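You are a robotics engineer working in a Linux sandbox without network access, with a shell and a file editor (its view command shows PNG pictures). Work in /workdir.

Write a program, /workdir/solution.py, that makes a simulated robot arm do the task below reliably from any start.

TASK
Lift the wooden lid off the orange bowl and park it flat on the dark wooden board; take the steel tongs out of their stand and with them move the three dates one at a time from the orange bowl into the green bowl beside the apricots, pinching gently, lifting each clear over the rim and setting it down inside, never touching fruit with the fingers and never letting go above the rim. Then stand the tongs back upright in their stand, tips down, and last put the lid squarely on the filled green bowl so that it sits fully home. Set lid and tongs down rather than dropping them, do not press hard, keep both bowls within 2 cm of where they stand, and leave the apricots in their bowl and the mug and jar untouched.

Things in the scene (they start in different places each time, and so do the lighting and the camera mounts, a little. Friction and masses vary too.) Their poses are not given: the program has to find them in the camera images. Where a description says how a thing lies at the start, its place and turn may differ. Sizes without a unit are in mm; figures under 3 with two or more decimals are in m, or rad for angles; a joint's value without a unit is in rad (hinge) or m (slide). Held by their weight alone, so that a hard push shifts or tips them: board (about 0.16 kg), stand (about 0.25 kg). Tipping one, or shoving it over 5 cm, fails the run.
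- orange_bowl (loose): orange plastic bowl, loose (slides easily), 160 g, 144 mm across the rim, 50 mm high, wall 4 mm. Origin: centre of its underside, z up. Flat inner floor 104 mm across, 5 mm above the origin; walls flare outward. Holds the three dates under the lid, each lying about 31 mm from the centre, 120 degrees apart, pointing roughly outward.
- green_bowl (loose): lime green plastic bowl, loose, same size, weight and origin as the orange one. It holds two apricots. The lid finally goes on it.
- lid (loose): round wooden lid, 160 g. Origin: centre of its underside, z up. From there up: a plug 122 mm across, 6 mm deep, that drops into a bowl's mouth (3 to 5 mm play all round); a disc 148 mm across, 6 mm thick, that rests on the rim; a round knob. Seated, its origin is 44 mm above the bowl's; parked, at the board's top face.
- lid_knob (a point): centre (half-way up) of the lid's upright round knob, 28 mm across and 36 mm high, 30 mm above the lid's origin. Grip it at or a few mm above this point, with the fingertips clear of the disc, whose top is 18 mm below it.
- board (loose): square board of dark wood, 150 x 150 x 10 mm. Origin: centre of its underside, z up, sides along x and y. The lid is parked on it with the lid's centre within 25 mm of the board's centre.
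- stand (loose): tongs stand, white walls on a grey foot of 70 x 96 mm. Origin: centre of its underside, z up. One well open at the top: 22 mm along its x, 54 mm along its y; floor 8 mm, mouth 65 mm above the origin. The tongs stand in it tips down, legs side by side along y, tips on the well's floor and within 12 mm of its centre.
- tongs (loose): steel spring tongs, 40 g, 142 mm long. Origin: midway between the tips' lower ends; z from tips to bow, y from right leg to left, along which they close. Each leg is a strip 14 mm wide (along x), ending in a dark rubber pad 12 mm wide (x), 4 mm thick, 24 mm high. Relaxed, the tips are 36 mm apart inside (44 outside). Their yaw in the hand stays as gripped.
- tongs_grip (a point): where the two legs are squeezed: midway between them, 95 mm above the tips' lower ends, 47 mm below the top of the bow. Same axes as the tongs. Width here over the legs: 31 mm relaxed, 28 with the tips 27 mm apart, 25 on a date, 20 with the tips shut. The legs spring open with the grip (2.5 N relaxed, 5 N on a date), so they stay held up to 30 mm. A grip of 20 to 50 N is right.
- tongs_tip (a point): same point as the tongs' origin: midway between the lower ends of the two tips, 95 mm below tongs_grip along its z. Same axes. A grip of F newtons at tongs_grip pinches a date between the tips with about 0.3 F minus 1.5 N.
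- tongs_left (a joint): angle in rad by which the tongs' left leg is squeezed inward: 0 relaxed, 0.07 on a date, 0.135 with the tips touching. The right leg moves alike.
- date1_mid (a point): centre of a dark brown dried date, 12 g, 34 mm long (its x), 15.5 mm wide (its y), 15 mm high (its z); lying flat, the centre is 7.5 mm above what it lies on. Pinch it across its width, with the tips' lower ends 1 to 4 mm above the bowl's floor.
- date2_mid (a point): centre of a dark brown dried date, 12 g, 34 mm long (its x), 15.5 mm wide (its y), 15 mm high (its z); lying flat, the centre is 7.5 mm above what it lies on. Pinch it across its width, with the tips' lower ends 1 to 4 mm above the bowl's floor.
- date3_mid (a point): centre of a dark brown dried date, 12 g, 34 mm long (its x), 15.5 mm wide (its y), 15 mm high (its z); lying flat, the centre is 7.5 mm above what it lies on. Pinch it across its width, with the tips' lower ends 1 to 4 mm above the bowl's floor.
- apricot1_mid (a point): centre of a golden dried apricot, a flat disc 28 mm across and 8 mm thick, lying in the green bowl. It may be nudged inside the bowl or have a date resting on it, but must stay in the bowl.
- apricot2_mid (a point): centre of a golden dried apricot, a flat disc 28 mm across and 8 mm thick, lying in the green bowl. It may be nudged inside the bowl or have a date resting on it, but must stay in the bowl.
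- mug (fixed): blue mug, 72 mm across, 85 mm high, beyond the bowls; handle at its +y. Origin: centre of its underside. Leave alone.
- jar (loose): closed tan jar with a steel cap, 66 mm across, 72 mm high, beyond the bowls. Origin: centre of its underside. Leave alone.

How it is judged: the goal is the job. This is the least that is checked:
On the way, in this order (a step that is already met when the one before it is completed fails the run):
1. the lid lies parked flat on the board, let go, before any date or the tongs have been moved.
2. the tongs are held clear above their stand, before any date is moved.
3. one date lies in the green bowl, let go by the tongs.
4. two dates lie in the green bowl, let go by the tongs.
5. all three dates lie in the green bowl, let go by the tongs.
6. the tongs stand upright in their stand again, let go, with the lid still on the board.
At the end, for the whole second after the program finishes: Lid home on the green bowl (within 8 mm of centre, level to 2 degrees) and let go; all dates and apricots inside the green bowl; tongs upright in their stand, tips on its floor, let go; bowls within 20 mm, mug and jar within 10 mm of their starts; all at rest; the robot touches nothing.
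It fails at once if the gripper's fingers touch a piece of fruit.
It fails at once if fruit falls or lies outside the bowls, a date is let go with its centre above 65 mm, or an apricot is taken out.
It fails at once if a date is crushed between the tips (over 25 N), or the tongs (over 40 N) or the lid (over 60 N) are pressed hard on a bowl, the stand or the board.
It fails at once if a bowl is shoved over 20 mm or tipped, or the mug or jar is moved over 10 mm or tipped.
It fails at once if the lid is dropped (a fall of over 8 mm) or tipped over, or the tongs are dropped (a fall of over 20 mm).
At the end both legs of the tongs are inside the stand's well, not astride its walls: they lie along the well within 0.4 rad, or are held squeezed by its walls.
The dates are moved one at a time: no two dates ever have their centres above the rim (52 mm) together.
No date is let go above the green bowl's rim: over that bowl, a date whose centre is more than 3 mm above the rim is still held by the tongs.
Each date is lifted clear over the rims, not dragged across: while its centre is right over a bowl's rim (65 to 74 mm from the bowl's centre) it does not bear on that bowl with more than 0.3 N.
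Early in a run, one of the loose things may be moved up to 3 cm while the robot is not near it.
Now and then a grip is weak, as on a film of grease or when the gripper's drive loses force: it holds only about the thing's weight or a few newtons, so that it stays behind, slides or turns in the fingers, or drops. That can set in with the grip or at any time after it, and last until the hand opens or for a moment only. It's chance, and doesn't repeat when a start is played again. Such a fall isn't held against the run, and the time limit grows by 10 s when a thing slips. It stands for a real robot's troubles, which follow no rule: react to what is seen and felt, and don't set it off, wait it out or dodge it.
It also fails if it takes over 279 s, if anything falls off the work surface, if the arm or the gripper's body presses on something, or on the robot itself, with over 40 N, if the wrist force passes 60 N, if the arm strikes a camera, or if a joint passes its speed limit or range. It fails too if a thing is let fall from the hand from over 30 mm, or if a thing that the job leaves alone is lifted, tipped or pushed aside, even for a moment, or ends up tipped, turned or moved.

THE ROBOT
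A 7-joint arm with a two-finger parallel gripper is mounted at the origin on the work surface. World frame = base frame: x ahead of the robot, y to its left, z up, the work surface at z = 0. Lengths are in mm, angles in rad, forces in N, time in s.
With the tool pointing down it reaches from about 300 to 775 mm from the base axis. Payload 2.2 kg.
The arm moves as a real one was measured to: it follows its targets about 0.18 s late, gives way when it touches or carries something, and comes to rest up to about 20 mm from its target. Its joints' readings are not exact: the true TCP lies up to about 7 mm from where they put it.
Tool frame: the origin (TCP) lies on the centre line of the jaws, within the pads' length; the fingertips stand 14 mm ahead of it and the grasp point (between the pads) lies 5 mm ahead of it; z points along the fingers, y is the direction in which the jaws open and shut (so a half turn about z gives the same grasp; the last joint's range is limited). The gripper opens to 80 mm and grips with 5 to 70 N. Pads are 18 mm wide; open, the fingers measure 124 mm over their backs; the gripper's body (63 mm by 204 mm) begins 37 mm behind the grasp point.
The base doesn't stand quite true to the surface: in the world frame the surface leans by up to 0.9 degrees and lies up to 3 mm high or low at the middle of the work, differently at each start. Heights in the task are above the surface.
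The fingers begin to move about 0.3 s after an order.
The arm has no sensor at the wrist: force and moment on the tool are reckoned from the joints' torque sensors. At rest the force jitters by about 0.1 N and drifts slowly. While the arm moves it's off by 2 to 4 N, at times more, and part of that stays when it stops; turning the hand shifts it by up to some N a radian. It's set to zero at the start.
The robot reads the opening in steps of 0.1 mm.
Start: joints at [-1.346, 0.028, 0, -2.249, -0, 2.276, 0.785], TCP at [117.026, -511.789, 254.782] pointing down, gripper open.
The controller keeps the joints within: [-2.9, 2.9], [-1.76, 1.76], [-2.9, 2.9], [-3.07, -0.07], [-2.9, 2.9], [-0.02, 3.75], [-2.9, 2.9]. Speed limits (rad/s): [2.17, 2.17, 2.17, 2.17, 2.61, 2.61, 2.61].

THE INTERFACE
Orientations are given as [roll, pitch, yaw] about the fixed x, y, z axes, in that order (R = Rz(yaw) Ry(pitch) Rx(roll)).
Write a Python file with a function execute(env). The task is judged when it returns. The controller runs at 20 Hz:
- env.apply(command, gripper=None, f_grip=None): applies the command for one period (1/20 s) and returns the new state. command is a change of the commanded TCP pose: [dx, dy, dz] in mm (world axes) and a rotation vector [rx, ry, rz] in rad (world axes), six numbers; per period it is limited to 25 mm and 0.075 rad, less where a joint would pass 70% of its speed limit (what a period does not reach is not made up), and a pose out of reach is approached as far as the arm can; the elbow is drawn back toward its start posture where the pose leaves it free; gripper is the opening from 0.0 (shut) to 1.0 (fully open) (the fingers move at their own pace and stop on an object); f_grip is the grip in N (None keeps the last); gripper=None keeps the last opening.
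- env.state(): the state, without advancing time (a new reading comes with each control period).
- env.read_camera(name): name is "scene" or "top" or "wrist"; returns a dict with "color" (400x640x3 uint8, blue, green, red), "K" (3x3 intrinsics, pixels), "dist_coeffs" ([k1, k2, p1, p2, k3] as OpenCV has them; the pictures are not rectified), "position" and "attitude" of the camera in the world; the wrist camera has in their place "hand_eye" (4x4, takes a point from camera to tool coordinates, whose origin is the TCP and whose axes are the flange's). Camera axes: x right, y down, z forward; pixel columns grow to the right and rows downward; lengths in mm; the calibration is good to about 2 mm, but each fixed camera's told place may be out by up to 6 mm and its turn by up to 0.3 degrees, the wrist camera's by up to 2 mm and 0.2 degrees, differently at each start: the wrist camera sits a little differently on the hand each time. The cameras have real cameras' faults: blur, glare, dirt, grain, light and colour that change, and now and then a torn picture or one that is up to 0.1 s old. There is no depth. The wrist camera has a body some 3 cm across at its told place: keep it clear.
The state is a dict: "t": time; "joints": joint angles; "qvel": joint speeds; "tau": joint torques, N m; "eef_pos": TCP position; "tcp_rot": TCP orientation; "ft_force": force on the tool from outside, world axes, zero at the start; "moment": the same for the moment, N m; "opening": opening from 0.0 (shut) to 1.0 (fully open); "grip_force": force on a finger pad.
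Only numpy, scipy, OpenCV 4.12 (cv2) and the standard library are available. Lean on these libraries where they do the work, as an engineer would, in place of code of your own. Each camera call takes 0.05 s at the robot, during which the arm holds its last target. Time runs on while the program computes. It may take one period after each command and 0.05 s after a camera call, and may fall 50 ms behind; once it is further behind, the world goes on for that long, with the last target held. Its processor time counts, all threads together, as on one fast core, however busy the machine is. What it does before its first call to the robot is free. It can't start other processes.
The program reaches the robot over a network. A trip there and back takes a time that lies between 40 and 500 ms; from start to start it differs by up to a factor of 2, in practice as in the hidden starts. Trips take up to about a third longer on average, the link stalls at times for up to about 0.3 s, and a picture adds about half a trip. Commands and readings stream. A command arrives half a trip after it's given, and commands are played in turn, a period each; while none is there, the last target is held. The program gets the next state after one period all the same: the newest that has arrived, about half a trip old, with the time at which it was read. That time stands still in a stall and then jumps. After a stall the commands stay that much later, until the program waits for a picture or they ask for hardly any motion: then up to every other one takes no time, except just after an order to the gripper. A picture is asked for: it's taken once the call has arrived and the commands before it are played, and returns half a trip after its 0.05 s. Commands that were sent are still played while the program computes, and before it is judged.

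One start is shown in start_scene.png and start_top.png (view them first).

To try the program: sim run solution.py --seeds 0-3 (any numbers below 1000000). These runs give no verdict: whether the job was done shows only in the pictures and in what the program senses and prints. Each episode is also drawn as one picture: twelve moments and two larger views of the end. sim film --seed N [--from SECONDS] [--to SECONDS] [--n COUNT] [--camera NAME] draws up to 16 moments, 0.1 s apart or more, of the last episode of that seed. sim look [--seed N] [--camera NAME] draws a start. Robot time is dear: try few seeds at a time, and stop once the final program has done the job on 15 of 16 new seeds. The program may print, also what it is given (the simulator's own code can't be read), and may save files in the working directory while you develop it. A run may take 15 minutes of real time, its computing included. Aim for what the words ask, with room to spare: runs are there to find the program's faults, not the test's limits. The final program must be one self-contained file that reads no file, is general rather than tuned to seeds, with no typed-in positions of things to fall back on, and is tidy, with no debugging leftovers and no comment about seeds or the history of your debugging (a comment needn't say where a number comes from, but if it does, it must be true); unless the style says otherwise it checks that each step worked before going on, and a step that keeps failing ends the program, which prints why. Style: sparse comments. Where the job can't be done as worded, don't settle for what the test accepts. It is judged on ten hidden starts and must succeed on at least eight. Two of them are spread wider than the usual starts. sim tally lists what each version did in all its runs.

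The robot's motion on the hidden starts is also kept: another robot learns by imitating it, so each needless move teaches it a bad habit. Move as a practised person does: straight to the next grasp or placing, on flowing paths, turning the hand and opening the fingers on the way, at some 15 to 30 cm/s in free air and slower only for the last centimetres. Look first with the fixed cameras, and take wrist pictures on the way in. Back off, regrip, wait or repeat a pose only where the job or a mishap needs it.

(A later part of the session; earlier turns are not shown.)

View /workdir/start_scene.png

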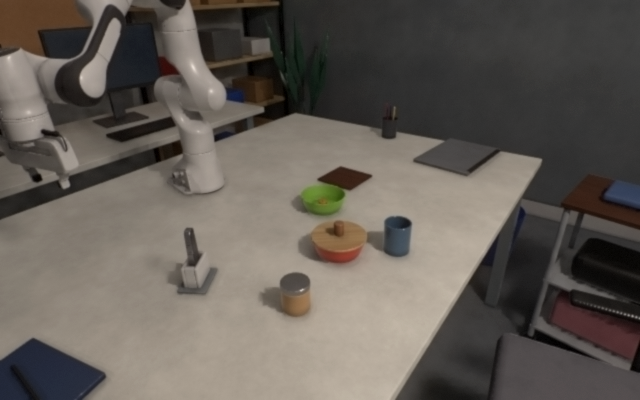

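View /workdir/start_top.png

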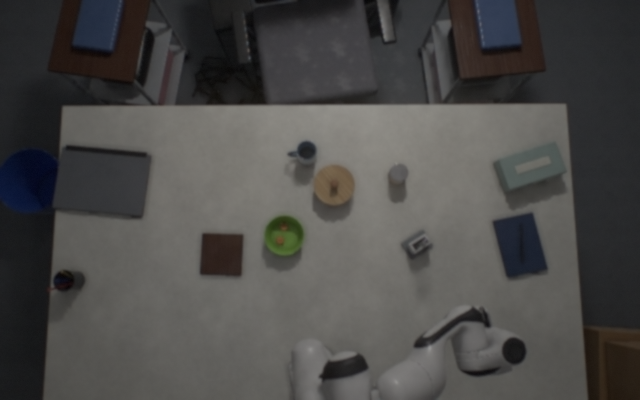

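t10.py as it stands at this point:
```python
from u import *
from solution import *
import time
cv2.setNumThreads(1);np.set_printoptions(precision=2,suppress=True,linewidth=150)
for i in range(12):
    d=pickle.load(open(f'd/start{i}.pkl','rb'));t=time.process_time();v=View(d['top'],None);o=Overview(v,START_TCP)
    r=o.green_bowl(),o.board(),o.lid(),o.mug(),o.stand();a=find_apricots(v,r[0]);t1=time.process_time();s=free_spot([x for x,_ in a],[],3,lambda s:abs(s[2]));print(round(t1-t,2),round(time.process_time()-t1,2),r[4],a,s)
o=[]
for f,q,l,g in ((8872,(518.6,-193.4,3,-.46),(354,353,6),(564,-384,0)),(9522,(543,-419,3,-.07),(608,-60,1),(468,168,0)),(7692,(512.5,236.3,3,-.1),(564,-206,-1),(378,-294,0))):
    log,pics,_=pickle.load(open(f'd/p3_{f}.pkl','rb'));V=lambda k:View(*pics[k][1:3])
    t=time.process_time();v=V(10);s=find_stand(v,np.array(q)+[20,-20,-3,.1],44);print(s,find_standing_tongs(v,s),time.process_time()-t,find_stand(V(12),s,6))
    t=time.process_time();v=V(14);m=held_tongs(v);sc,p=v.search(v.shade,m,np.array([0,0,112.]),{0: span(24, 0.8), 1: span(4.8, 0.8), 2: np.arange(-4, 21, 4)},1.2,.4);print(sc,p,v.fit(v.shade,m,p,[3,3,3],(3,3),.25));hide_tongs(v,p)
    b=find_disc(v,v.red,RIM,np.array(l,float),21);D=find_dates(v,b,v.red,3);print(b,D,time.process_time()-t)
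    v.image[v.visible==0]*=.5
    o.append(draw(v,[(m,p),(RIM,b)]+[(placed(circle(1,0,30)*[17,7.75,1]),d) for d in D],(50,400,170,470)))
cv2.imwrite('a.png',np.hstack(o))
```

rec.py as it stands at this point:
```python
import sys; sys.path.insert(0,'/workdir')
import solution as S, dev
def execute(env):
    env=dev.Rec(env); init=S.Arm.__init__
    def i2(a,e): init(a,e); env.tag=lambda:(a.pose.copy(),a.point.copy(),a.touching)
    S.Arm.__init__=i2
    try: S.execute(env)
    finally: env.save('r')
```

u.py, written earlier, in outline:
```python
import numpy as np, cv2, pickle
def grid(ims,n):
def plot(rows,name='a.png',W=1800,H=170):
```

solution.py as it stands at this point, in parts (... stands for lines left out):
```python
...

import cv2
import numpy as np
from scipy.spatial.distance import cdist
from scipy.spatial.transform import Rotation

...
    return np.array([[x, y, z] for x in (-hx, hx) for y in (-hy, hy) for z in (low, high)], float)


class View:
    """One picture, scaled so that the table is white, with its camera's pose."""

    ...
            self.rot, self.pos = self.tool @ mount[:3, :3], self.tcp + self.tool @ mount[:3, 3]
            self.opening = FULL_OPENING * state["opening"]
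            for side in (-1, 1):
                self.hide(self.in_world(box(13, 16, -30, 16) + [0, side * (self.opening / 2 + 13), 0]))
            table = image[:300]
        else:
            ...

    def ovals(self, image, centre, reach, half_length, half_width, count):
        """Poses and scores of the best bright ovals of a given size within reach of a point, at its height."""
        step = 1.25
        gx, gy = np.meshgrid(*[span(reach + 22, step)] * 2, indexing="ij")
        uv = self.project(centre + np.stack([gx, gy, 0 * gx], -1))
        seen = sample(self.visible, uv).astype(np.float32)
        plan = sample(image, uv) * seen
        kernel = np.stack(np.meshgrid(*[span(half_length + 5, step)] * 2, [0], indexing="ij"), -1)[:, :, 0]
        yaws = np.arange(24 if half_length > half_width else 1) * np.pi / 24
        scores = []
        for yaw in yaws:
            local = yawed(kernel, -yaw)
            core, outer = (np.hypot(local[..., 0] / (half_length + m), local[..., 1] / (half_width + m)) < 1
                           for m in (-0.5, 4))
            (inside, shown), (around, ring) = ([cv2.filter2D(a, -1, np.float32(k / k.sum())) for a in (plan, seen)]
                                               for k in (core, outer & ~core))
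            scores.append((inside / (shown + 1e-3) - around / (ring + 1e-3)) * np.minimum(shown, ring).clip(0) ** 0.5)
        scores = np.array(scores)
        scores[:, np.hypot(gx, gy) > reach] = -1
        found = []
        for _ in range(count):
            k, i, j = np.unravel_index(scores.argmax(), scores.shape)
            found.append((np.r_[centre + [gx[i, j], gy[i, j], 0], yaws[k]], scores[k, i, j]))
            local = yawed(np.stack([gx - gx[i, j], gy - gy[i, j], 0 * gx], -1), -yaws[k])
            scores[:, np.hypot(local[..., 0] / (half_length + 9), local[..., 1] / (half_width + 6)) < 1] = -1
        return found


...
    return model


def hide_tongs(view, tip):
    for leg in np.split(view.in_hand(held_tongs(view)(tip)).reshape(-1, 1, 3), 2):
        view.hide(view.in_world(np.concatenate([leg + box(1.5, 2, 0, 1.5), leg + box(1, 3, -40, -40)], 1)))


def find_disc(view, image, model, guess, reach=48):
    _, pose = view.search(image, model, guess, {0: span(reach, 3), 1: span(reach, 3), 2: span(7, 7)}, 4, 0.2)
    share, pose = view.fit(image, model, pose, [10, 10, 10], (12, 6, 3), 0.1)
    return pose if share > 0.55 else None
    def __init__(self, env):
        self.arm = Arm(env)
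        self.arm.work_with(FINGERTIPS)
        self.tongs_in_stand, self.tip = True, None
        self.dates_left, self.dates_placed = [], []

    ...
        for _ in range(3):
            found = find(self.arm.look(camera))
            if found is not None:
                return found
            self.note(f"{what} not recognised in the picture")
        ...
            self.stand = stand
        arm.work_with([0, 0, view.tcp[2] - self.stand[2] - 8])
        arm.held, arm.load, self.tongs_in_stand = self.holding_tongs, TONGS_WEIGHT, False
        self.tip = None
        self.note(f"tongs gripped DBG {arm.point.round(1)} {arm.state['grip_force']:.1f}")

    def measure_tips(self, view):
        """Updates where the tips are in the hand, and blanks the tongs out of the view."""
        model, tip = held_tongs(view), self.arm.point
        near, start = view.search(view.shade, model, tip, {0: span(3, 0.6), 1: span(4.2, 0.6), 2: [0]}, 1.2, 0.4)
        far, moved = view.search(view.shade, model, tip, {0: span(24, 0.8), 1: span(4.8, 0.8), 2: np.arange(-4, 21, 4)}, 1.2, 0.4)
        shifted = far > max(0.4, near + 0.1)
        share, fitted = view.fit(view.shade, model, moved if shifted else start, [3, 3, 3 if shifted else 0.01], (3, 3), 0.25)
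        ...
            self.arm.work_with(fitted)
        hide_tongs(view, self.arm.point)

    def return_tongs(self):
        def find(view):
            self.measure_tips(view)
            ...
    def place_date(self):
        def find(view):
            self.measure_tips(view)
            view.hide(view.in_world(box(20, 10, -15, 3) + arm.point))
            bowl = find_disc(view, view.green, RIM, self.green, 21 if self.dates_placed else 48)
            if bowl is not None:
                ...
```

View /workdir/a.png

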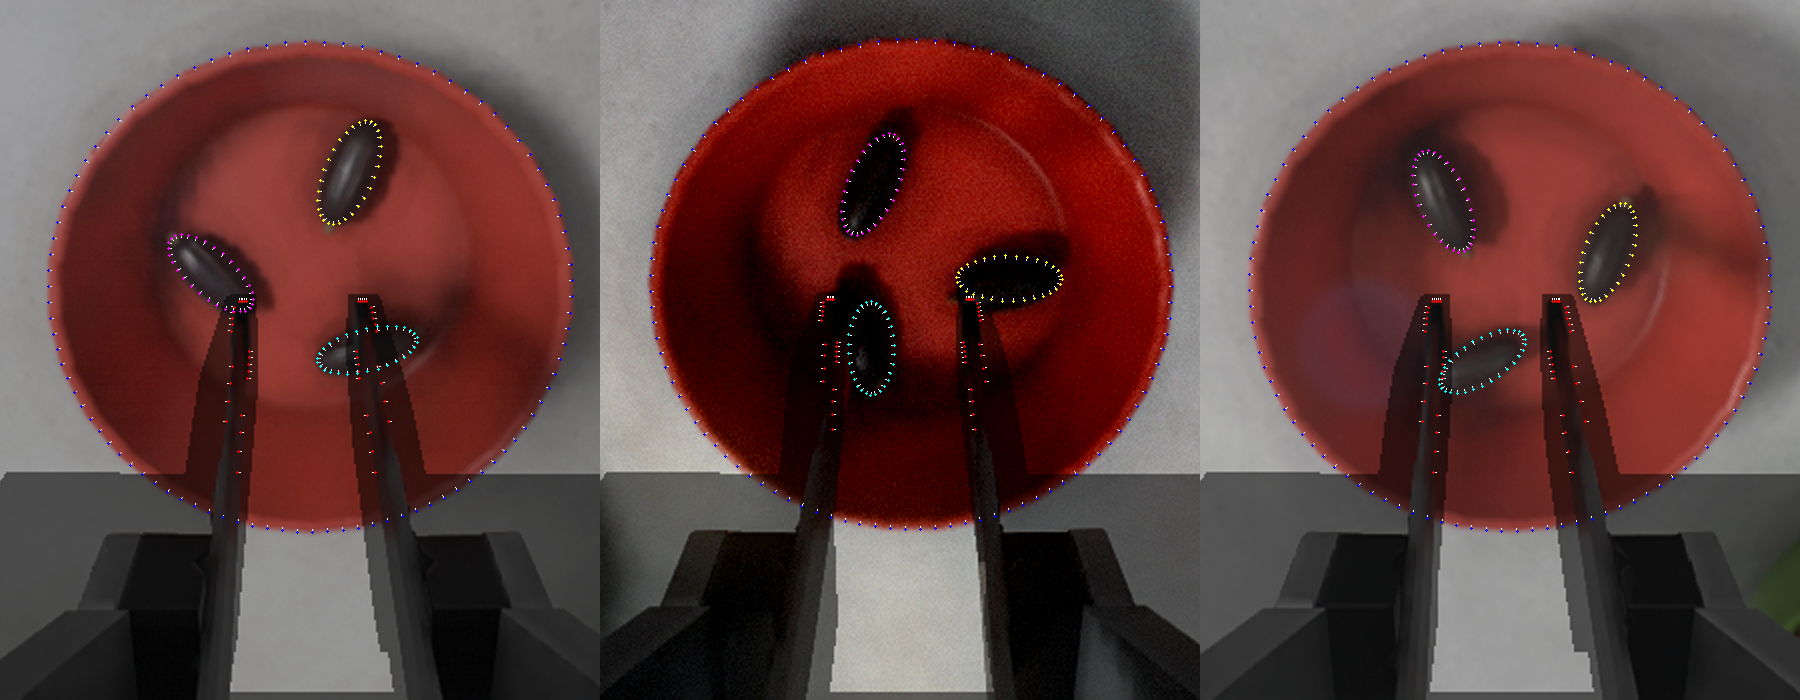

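```bash
cd /workdir; cat > ed.py <<'E'
def sub(a,b,f='solution.py'):
    s=open(f).read(); assert s.count(a)==1,(s.count(a),a); open(f,'w').write(s.replace(a,b))
def between(a,b,new,f='solution.py'):
    s=open(f).read(); assert s.count(a)==1,(s.count(a),a); i=s.index(a); j=s.index(b,i); open(f,'w').write(s[:i]+new+s[j:])
E
python3 - <<'E'
from ed import *
sub("from scipy.spatial.distance","from scipy.signal import fftconvolve\nfrom scipy.spatial.distance")
sub("box(13, 16, -30, 16) + [0, side * (self.opening / 2 + 13), 0]","box(10.5, 16, -30, 14) + [0, side * (self.opening / 2 + 14), 0]")
between("        step = 1.25\n","        found = []\n",'''        step = 1.25
        yaws = np.arange(24 if half_length > half_width else 1) * np.pi / 24
        window = span(half_length + 4, step)
        ticks = span(reach + window[-1], step)
        grid = np.stack(np.meshgrid(ticks, ticks, [0], indexing="ij"), -1)[:, :, 0]
        uv = self.project(centre + grid)
        seen = np.float32(sample(self.visible, uv))
        patch = np.stack(np.meshgrid(window, window, [0], indexing="ij"), -1)[:, :, 0]
        core, outer = (np.array([oval(patch, yaw, half_length + m, half_width + m) for yaw in yaws]) for m in (-0.5, 4))
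        kernels = np.float32([core, outer & ~core])
        kernels /= kernels.sum((2, 3), keepdims=True)
        total, shown = fftconvolve(np.array([sample(image, uv) * seen, seen])[:, None, None], kernels[None], "valid", (3, 4))
        means = total / np.maximum(shown, 0.05)
        scores = (means[0] - means[1]) * np.sqrt(shown.min(0).clip(0))
        edge = len(window) // 2
        grid = grid[edge:-edge, edge:-edge]
        scores[:, np.linalg.norm(grid, axis=-1) > reach] = -1
''')
between("            found.append((np.r_[centre + [gx","        return found",'''            found.append((np.r_[centre + grid[i, j], yaws[k]], scores[k, i, j]))
            scores[:, oval(grid - grid[i, j], yaws[k], half_length + 9, half_width + 6)] = -1
''')
sub("class View:",'''def oval(points, yaw, half_length, half_width):
    local = yawed(points, -yaw)
    return np.hypot(local[..., 0] / half_length, local[..., 1] / half_width) < 1


class View:''')
between("def hide_tongs","def find_disc",'''def hide_tongs(view, tip):
    for side, leg in zip((1, -1), np.split(view.in_hand(held_tongs(view)(tip)).reshape(-1, 1, 3), 2)):
        top = box(8, 2, 10, 10) + [0, side * (view.opening / 2 - 1), 0]
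        view.hide(view.in_world(np.vstack([(leg + box(1, 1.3, 0, 1)).reshape(-1, 3), top])))


''')
between("        model, tip = held_tongs(view), self.arm.point","    def return_tongs",'''        model, tip, across = held_tongs(view), self.arm.point, span(4.8, 0.6)
        leeway = 1.8 if self.tips_seen else 3.6
        near, start = view.search(view.shade, model, tip, {0: span(leeway, 0.6), 1: across, 2: [0]}, 1.2, 0.4)
        far, moved = view.search(view.shade, model, tip, {0: span(24, 0.8), 1: across, 2: [0, 6, 12]}, 1.2, 0.4)
        shifted = far > max(0.4, near + 0.08) and abs(moved[0] + 0.39 * (moved[2] - tip[2]) - tip[0]) > leeway + 0.5
        share, fitted = view.fit(view.shade, model, moved if shifted else start, [3, 3, 0.01], (3, 3), 0.25)
        self.note(f"DBG tips near {near:.2f} far {far:.2f} {moved.round(1)} fit {share:.2f} {fitted.round(1)}")
        if share > 0.55:
            self.arm.work_with(fitted)
            self.tips_seen = True
        if shifted:
            self.note("the tongs have shifted in the hand")
            self.tongs_shifted = True
        hide_tongs(view, self.arm.point)

''')
sub("self.tongs_in_stand, self.tip = True, None","self.tongs_in_stand, self.tips_seen, self.tongs_shifted = True, False, False")
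sub("        self.tip = None\n","        self.tips_seen = self.tongs_shifted = False\n")
sub("            view.hide(view.in_world(box(20, 10, -15, 3) + arm.point))","            view.hide(view.in_world(box(19, 9, -12, 2) + arm.point))")
sub("{0: span(24, 0.8), 1: span(4.8, 0.8), 2: np.arange(-4, 21, 4)}","{0: span(24, 0.8), 1: span(4.8, 0.8), 2: [0]}","t10.py")
E
export OMP_NUM_THREADS=1 OPENBLAS_NUM_THREADS=1; python3 t10.py | tail -9;  sim run rec.py --seeds 0-2
```

```text
[ 516.93 -189.5     1.45   -0.47] [ 516.45 -190.57    9.45   -0.48] 0.09988123399999971 [ 517.82 -189.12    2.47   -0.47]
0.5021184 [ -2.4  -1.6 112. ] (np.float64(0.8452440344769022), array([ -1.62,  -1.43, 109.65]))
[349.64 352.02   5.63] [array([380.89, 365.77,  18.13,   0.39]), array([327.14, 374.52,  18.13,   1.57]), array([343.39, 319.52,  18.13,   2.62])] 0.1629428810000011
[ 543.63 -414.77    2.69   -0.08] [ 544.44 -414.87   10.69   -0.09] 0.13379619800000064 [ 544.22 -413.56    2.77   -0.07]
0.3760199 [  8.   -0.8 112. ] (np.float64(0.541312259176503), array([  7.51,  -0.78, 111.47]))
[603.71 -57.59   0.03] [array([632.46, -48.84,  12.53,   2.62]), array([597.46, -88.84,  12.53,   1.44]), array([578.71, -41.34,  12.53,   3.01])] 0.2893255979999996
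[506.89 238.5    1.18  -0.11] [505.93 237.58   9.18  -0.11] 0.08529223599999902 [509.85 239.43   3.29  -0.11]
0.47377324 [ -2.4  -3.2 112. ] (np.float64(0.8031660992166271), array([ -2.02,  -3.46, 110.27]))
[ 560.92 -200.95   -2.57] [array([ 555.92, -232.2 ,    9.93,    2.49]), array([ 589.67, -189.7 ,    9.93,    0.  ]), array([ 534.67, -180.95,    9.93,    1.83])] 0.18588019799999955
seed 0: ran (76.45 s, 0.53 s of it while the program computed)
  peaks (forces smoothed over 0.04 s; joint_speed as a share of its limit): {'wrist_N': 5.69, 'joint_speed': 0.4}
  printed:
      6.3 s  lid gripped
      8.9 s  DBG lid in hand [-1.7 -0.1 37.5] 1.00
      8.9 s  DBG board [  0.05 -20.65  -0.     0.  ] 1.00
     11.9 s  lid parked, DBG -1.5
     16.5 s  DBG stand [ 5.1692e+02 -1.8966e+02  1.2900e+00 -4.7000e-01] tongs [-0.66 -1.2   8.    0.  ] near [1.8  0.13 1.18 0.  ]
     16.5 s  tongs gripped DBG [  0.    0.  111.1] 3.5
     20.1 s  DBG tips near 0.66 far 0.66 [  0.   -1.8 111.1] fit 1.00 [ -0.5  -2.  111.1]
     20.1 s  DBG orange [350.  352.5   5.8] dates [[-22.5, 21.2, 12.5, 1.4], [31.2, 13.8, 12.5, 0.4], [-6.2, -32.5, 12.5, 2.6]]
     21.9 s  DBG at date [0.5 0.8 0.5]
     22.5 s  date pinched DBG 25.3 [ 0.1  0.4 -1.3]
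     27.2 s  DBG tips near 0.47 far 0.47 [ -1.3   0.4 111.1] fit 0.71 [ -0.9   0.2 111.1]
     27.2 s  DBG apricot [35.   8.8] 0.29 [[12.0, -32.0], [35.0, 10.0]]
     27.2 s  DBG apricot [ 13.8 -31.2] 0.28 [[12.0, -32.0], [35.0, 10.0]]
     30.9 s  date 1 set down DBG [0. 0. 0.] rest -1.6 green [ 562.  -385.6    2.3]
     35.4 s  DBG tips near 0.72 far 0.72 [-1.000e-01 -2.200e+00  1.111e+02] fit 0.88 [ -0.6  -2.  111.1]
     35.4 s  DBG orange [349.  353.5   6. ] dates [[31.2, 13.8, 12.5, 0.4], [-6.2, -32.5, 12.5, 2.6]]
     36.6 s  DBG at date [0.7 0.5 0.6]
     37.2 s  date pinched DBG 25.3 [ 0.3  0.1 -0.8]
     41.3 s  DBG tips near 0.38 far 0.38 [  0.2  -2.6 111.1] fit 0.56 [ -0.8  -3.1 111.1]
     41.3 s  DBG apricot [35.   8.8] 0.28 [[12.0, -32.0], [35.0, 10.0]]
     41.3 s  DBG apricot [ 13.8 -31.2] 0.28 [[12.0, -32.0], [35.0, 10.0]]
     44.9 s  date 2 set down DBG [ 0.  31.   2.4] rest -1.8 green [ 562.1 -383.2    1.8]
     49.0 s  DBG tips near 0.77 far 0.77 [  0.   -1.9 111.1] fit 0.97 [ -0.4  -1.9 111.1]
     49.0 s  DBG orange [350.2 355.5   6.7] dates [[-6.2, -30.0, 12.5, 2.6]]
     50.1 s  DBG at date [0.8 1.1 0.5]
     50.7 s  date pinched DBG 25.3 [ 0.4  0.7 -0.7]
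     54.9 s  DBG tips near 0.35 far 0.38 [ -4.4   2.3 123.1] fit 0.53 [-5.000e-01  1.000e-01  1.111e+02]
     54.9 s  DBG apricot [ 12.5 -32.5] 0.29 [[12.0, -32.0], [35.0, 10.0]]
     54.9 s  DBG apricot [33.8  7.5] 0.26 [[12.0, -32.0], [35.0, 10.0]]
     57.3 s  date 3 set down DBG [-21.9 -21.9   1.8] rest -0.6 green [ 563.4 -382.6    2.2]
     59.5 s  DBG tips near 0.76 far 0.81 [ -4.4  -1.9 123.1] fit 0.98 [-1.000e-01 -1.800e+00  1.111e+02]
     62.1 s  tongs in their stand DBG -0.1
     67.0 s  lid gripped
     70.8 s  DBG lid in hand [-0.3 -0.4 37.5] 0.95
     70.8 s  DBG green [-2.65 -1.5  -0.05] 1.00
     72.7 s  DBG lid rest 0.0
     75.0 s  lid on the green bowl, 1.3 mm off centre DBG [ 1.2 -0.5 -0.1]
    done
    saved d/r_8872.pkl
seed 1: ran (68.0 s, 0.68 s of it while the program computed)
  peaks (forces smoothed over 0.04 s; joint_speed as a share of its limit): {'wrist_N': 5.02, 'joint_speed': 0.52}
  printed:
      5.6 s  lid gripped
      8.2 s  DBG lid in hand [-1.1 -1.9 38. ] 0.88
      8.2 s  DBG board [ 32.97 -20.77  -0.     0.07] 0.71
     11.7 s  lid parked, DBG 0.1
     17.9 s  DBG stand [ 5.4310e+02 -4.1523e+02  2.0100e+00 -8.0000e-02] tongs [ 0.49 -0.29  8.   -0.01] near [1.02 1.73 0.54 0.  ]
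     17.9 s  tongs gripped DBG [  0.    0.  112.5] 3.8
     20.8 s  DBG tips near 0.60 far 0.60 [ -1.6  -1.8 112.5] fit 0.77 [ -0.9  -2.  112.5]
     20.8 s  DBG orange [ 6.035e+02 -5.870e+01  1.000e-01] dates [[-18.8, 18.8, 12.5, 0.4], [28.8, 8.8, 12.5, 2.6], [-7.5, -31.2, 12.5, 1.7]]
     22.0 s  DBG at date [0.5 0.4 0.5]
     22.6 s  date pinched DBG 25.3 [ 0.   0.4 -0.7]
     24.8 s  DBG tips near 0.53 far 0.53 [-1.000e-01 -3.200e+00  1.125e+02] fit 0.49 [ -1.2  -3.6 112.5]
     24.8 s  DBG apricot [12.5 33.8] 0.62 [[-1.0, -16.0], [10.0, 34.0]]
     24.8 s  DBG apricot [-18.8 -32.5] 0.15 [[-1.0, -16.0], [12.0, 34.0]]
     27.2 s  date 1 set down DBG [31.   0.   0.8] rest -0.8 green [467.9 156.    1.3]
     29.8 s  DBG tips near 0.86 far 0.86 [ -0.9  -2.  112.5] fit 0.89 [ -1.1  -1.8 112.5]
     29.8 s  DBG orange [604.1 -62.1  -0. ] dates [[-7.5, -31.3, 12.5, 1.7], [27.5, 10.0, 12.5, 2.6]]
     31.0 s  DBG at date [ 0.9 -0.1  0.3]
     31.6 s  date pinched DBG 25.3 [ 0.6  0.2 -0.7]
     34.2 s  DBG tips near 0.51 far 0.50 [ -0.3  -3.6 112.5] fit 0.49 [ -1.1  -3.6 112.5]
     34.2 s  DBG apricot [10.  33.8] 0.67 [[-1.0, -16.0], [12.0, 34.0]]
     34.2 s  DBG apricot [32.5  1.2] 0.32 [[-1.0, -16.0], [10.0, 34.0]]
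     36.6 s  date 2 set down DBG [-21.9  21.9   2.1] rest -0.0 green [469.9 153.    0.5]
     40.8 s  DBG tips near 0.66 far 0.65 [ -0.3  -1.8 112.5] fit 0.82 [ -1.2  -1.6 112.5]
     40.8 s  DBG orange [ 6.049e+02 -5.680e+01  3.000e-01] dates [[28.8, 8.8, 12.5, 2.6]]
     42.2 s  DBG at date [ 1.2 -0.1  0.1]
     42.8 s  date pinched DBG 25.3 [ 0.   0.  -0.2]
     45.4 s  DBG tips near 0.45 far 0.47 [  3.6  -2.8 112.5] fit 0.60 [ -0.5  -3.4 112.5]
     45.4 s  DBG apricot [  0.  -16.2] 0.65 [[-1.0, -16.0], [10.0, 34.0]]
     45.4 s  DBG apricot [12.5 32.5] 0.64 [[0.0, -16.0], [10.0, 34.0]]
     47.9 s  date 3 set down DBG [-29.9  -8.    0.5] rest 0.8 green [4.679e+02 1.568e+02 2.000e-01]
     51.2 s  DBG tips near 0.72 far 0.75 [ -2.9  -2.2 118.5] fit 0.91 [ -0.6  -2.1 112.5]
     53.8 s  tongs in their stand DBG -0.7
     60.2 s  lid gripped
     62.4 s  DBG lid in hand [ 0.2 -2.5 37.4] 0.93
     62.4 s  DBG green [-0.67 -1.43 -0.01] 1.00
     64.3 s  DBG lid rest 0.9
     66.6 s  lid on the green bowl, 1.6 mm off centre DBG [1.4 0.8 1.1]
    done
    saved d/r_9522.pkl
seed 2: ran (73.85 s, 0.42 s of it while the program computed)
  peaks (forces smoothed over 0.04 s; joint_speed as a share of its limit): {'wrist_N': 7.45, 'joint_speed': 0.5}
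  printed:
      5.2 s  lid gripped
      9.1 s  DBG lid in hand [-1.2 -0.7 37.4] 0.93
      9.1 s  DBG board [10.42  9.62 -0.   -0.04] 1.00
     12.6 s  lid parked, DBG 5.4
     18.8 s  DBG stand [ 5.0836e+02  2.3880e+02  2.3100e+00 -1.1000e-01] tongs [-1.28 -1.03  8.    0.  ] near [ 1.46  0.53  1.29 -0.  ]
     18.8 s  tongs gripped DBG [  0.    0.  111.4] 3.5
     22.1 s  DBG tips near 0.52 far 0.52 [  0.   -1.8 111.4] fit 0.86 [  0.3  -2.1 111.4]
     22.1 s  DBG orange [ 561.9 -200.7   -2.5] dates [[-26.2, 23.8, 12.5, 1.7], [-5.0, -31.2, 12.5, 2.5], [28.8, 11.2, 12.5, 0.0]]
     23.7 s  DBG at date [-0.3  0.   0.2]
     24.2 s  date pinched DBG 25.3 [-0.8  0.1 -1.1]
     26.6 s  DBG tips near 0.31 far 0.31 [  0.3  -2.7 111.4] fit 0.53 [  0.3  -3.1 111.4]
     26.6 s  DBG apricot [  6.2 -35. ] 0.30 [[6.0, 26.0], [6.0, -34.0]]
     26.6 s  DBG apricot [ 5.  23.8] 0.24 [[6.0, 26.0], [6.0, -34.0]]
     29.1 s  date 1 set down DBG [31.   0.   1.6] rest -0.5 green [ 373.  -290.    -4.4]
     31.8 s  DBG tips near 0.70 far 0.70 [  0.3  -2.1 111.4] fit 0.92 [  0.2  -2.3 111.4]
     31.8 s  DBG orange [ 561.9 -200.8   -2.2] dates [[-5.0, -30.0, 12.5, 2.5], [28.8, 12.5, 12.5, 0.1]]
     33.0 s  DBG at date [0.9 0.1 1.1]
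     33.6 s  date pinched DBG 25.3 [0.7 0.2 0.6]
     36.1 s  DBG tips near 0.42 far 0.42 [2.000e-01 1.000e-01 1.114e+02] fit 0.68 [  0.4  -0.2 111.4]
     36.1 s  DBG apricot [  6.2 -35. ] 0.30 [[6.0, 26.0], [6.0, -34.0]]
     36.1 s  DBG apricot [ 5.  23.8] 0.29 [[6.0, 26.0], [6.0, -34.0]]
     38.6 s  date 2 set down DBG [-26.8  15.5   2.4] rest -0.0 green [ 371.8 -291.5   -4.5]
     41.4 s  DBG tips near 0.62 far 0.62 [  0.4  -2.  111.4] fit 0.88 [  0.3  -2.3 111.4]
     41.4 s  DBG orange [ 560.5 -202.9   -2.6] dates [[28.8, 11.2, 12.5, 0.0]]
     42.5 s  DBG at date [ 0.9 -0.2  0.4]
     43.1 s  date pinched DBG 25.3 [ 0.7 -0.  -0.2]
     45.9 s  DBG tips near 0.47 far 0.46 [-5.000e-01  1.000e-01  1.114e+02] fit 0.73 [  0.2  -0.2 111.4]
     45.9 s  DBG apricot [  6.2 -35. ] 0.29 [[6.0, 26.0], [6.0, -34.0]]
     45.9 s  DBG apricot [ 5.  23.8] 0.26 [[6.0, 26.0], [6.0, -34.0]]
     49.5 s  date 3 set down DBG [-26.8 -15.5   2.1] rest -1.4 green [ 372.6 -291.1   -4.3]
     52.9 s  DBG tips near 0.77 far 0.79 [ -3.8  -2.  123.4] fit 1.00 [  0.6  -2.  111.4]
     55.5 s  tongs in their stand DBG -1.2
     59.9 s  lid gripped
     61.0 s  the lid slipped
     64.9 s  lid gripped
     68.3 s  DBG lid in hand [-1.5 -1.  37.4] 0.93
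     68.3 s  DBG green [-0.8  -0.66 -0.05] 1.00
     70.2 s  DBG lid rest 0.2
     72.5 s  lid on the green bowl, 0.8 mm off centre DBG [ 0.5 -0.6  0.2]
    done
    saved d/r_7692.pkl
seed 0 drawn, picture: /workdir/pics/film_22_0.png
seed 1 drawn, picture: /workdir/pics/film_22_1.png
seed 2 drawn, picture: /workdir/pics/film_22_2.png
3 run
```

View /workdir/pics/film_22_1.png

```bash
cd /workdir; cat > show.py <<'E'
import sys
from u import *
from solution import *
log,pics,_=pickle.load(open(f'd/r_{sys.argv[1]}.pkl','rb'))
ks=eval(sys.argv[2]) if len(sys.argv)>2 else range(len(pics))
o=[]
for k in ks:
    v=View(*pics[k][1:3]);im=np.clip(np.maximum(v.image,0)**.7*170,0,255).astype(np.uint8);cv2.putText(im,f'{k} t={pics[k][2]["t"]:.1f}',(10,30),0,1,(0,255,255),2);o.append(cv2.resize(im,None,fx=.7,fy=.7,interpolation=cv2.INTER_AREA) if len(ks)>9 else im)
cv2.imwrite('a.png',grid(o,4 if len(ks)>9 else 3))
t=np.array([l[2]['t'] for l in log]);X=np.array([tool_pose(l[2])[0] for l in log]);C=np.array([l[0] for l in log])
plot([('xyz',*[(t,X[:,i]) for i in range(2)]),('z',(t,X[:,2])),('cmd',*[(t,C[:,i]*20) for i in range(3)]),('q7',(t,np.array([l[2]['joints'][6] for l in log]))),('open',(t,np.array([min(l[2]['opening']*80,40) for l in log])),(t,np.array([min(40,l[2]['grip_force']) for l in log]))),('F',*[(t,np.array([l[2]['ft_force'][i] for l in log])) for i in range(3)])],'b.png')
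E
python3 show.py 9522
```

View /workdir/a.png

View /workdir/b.png

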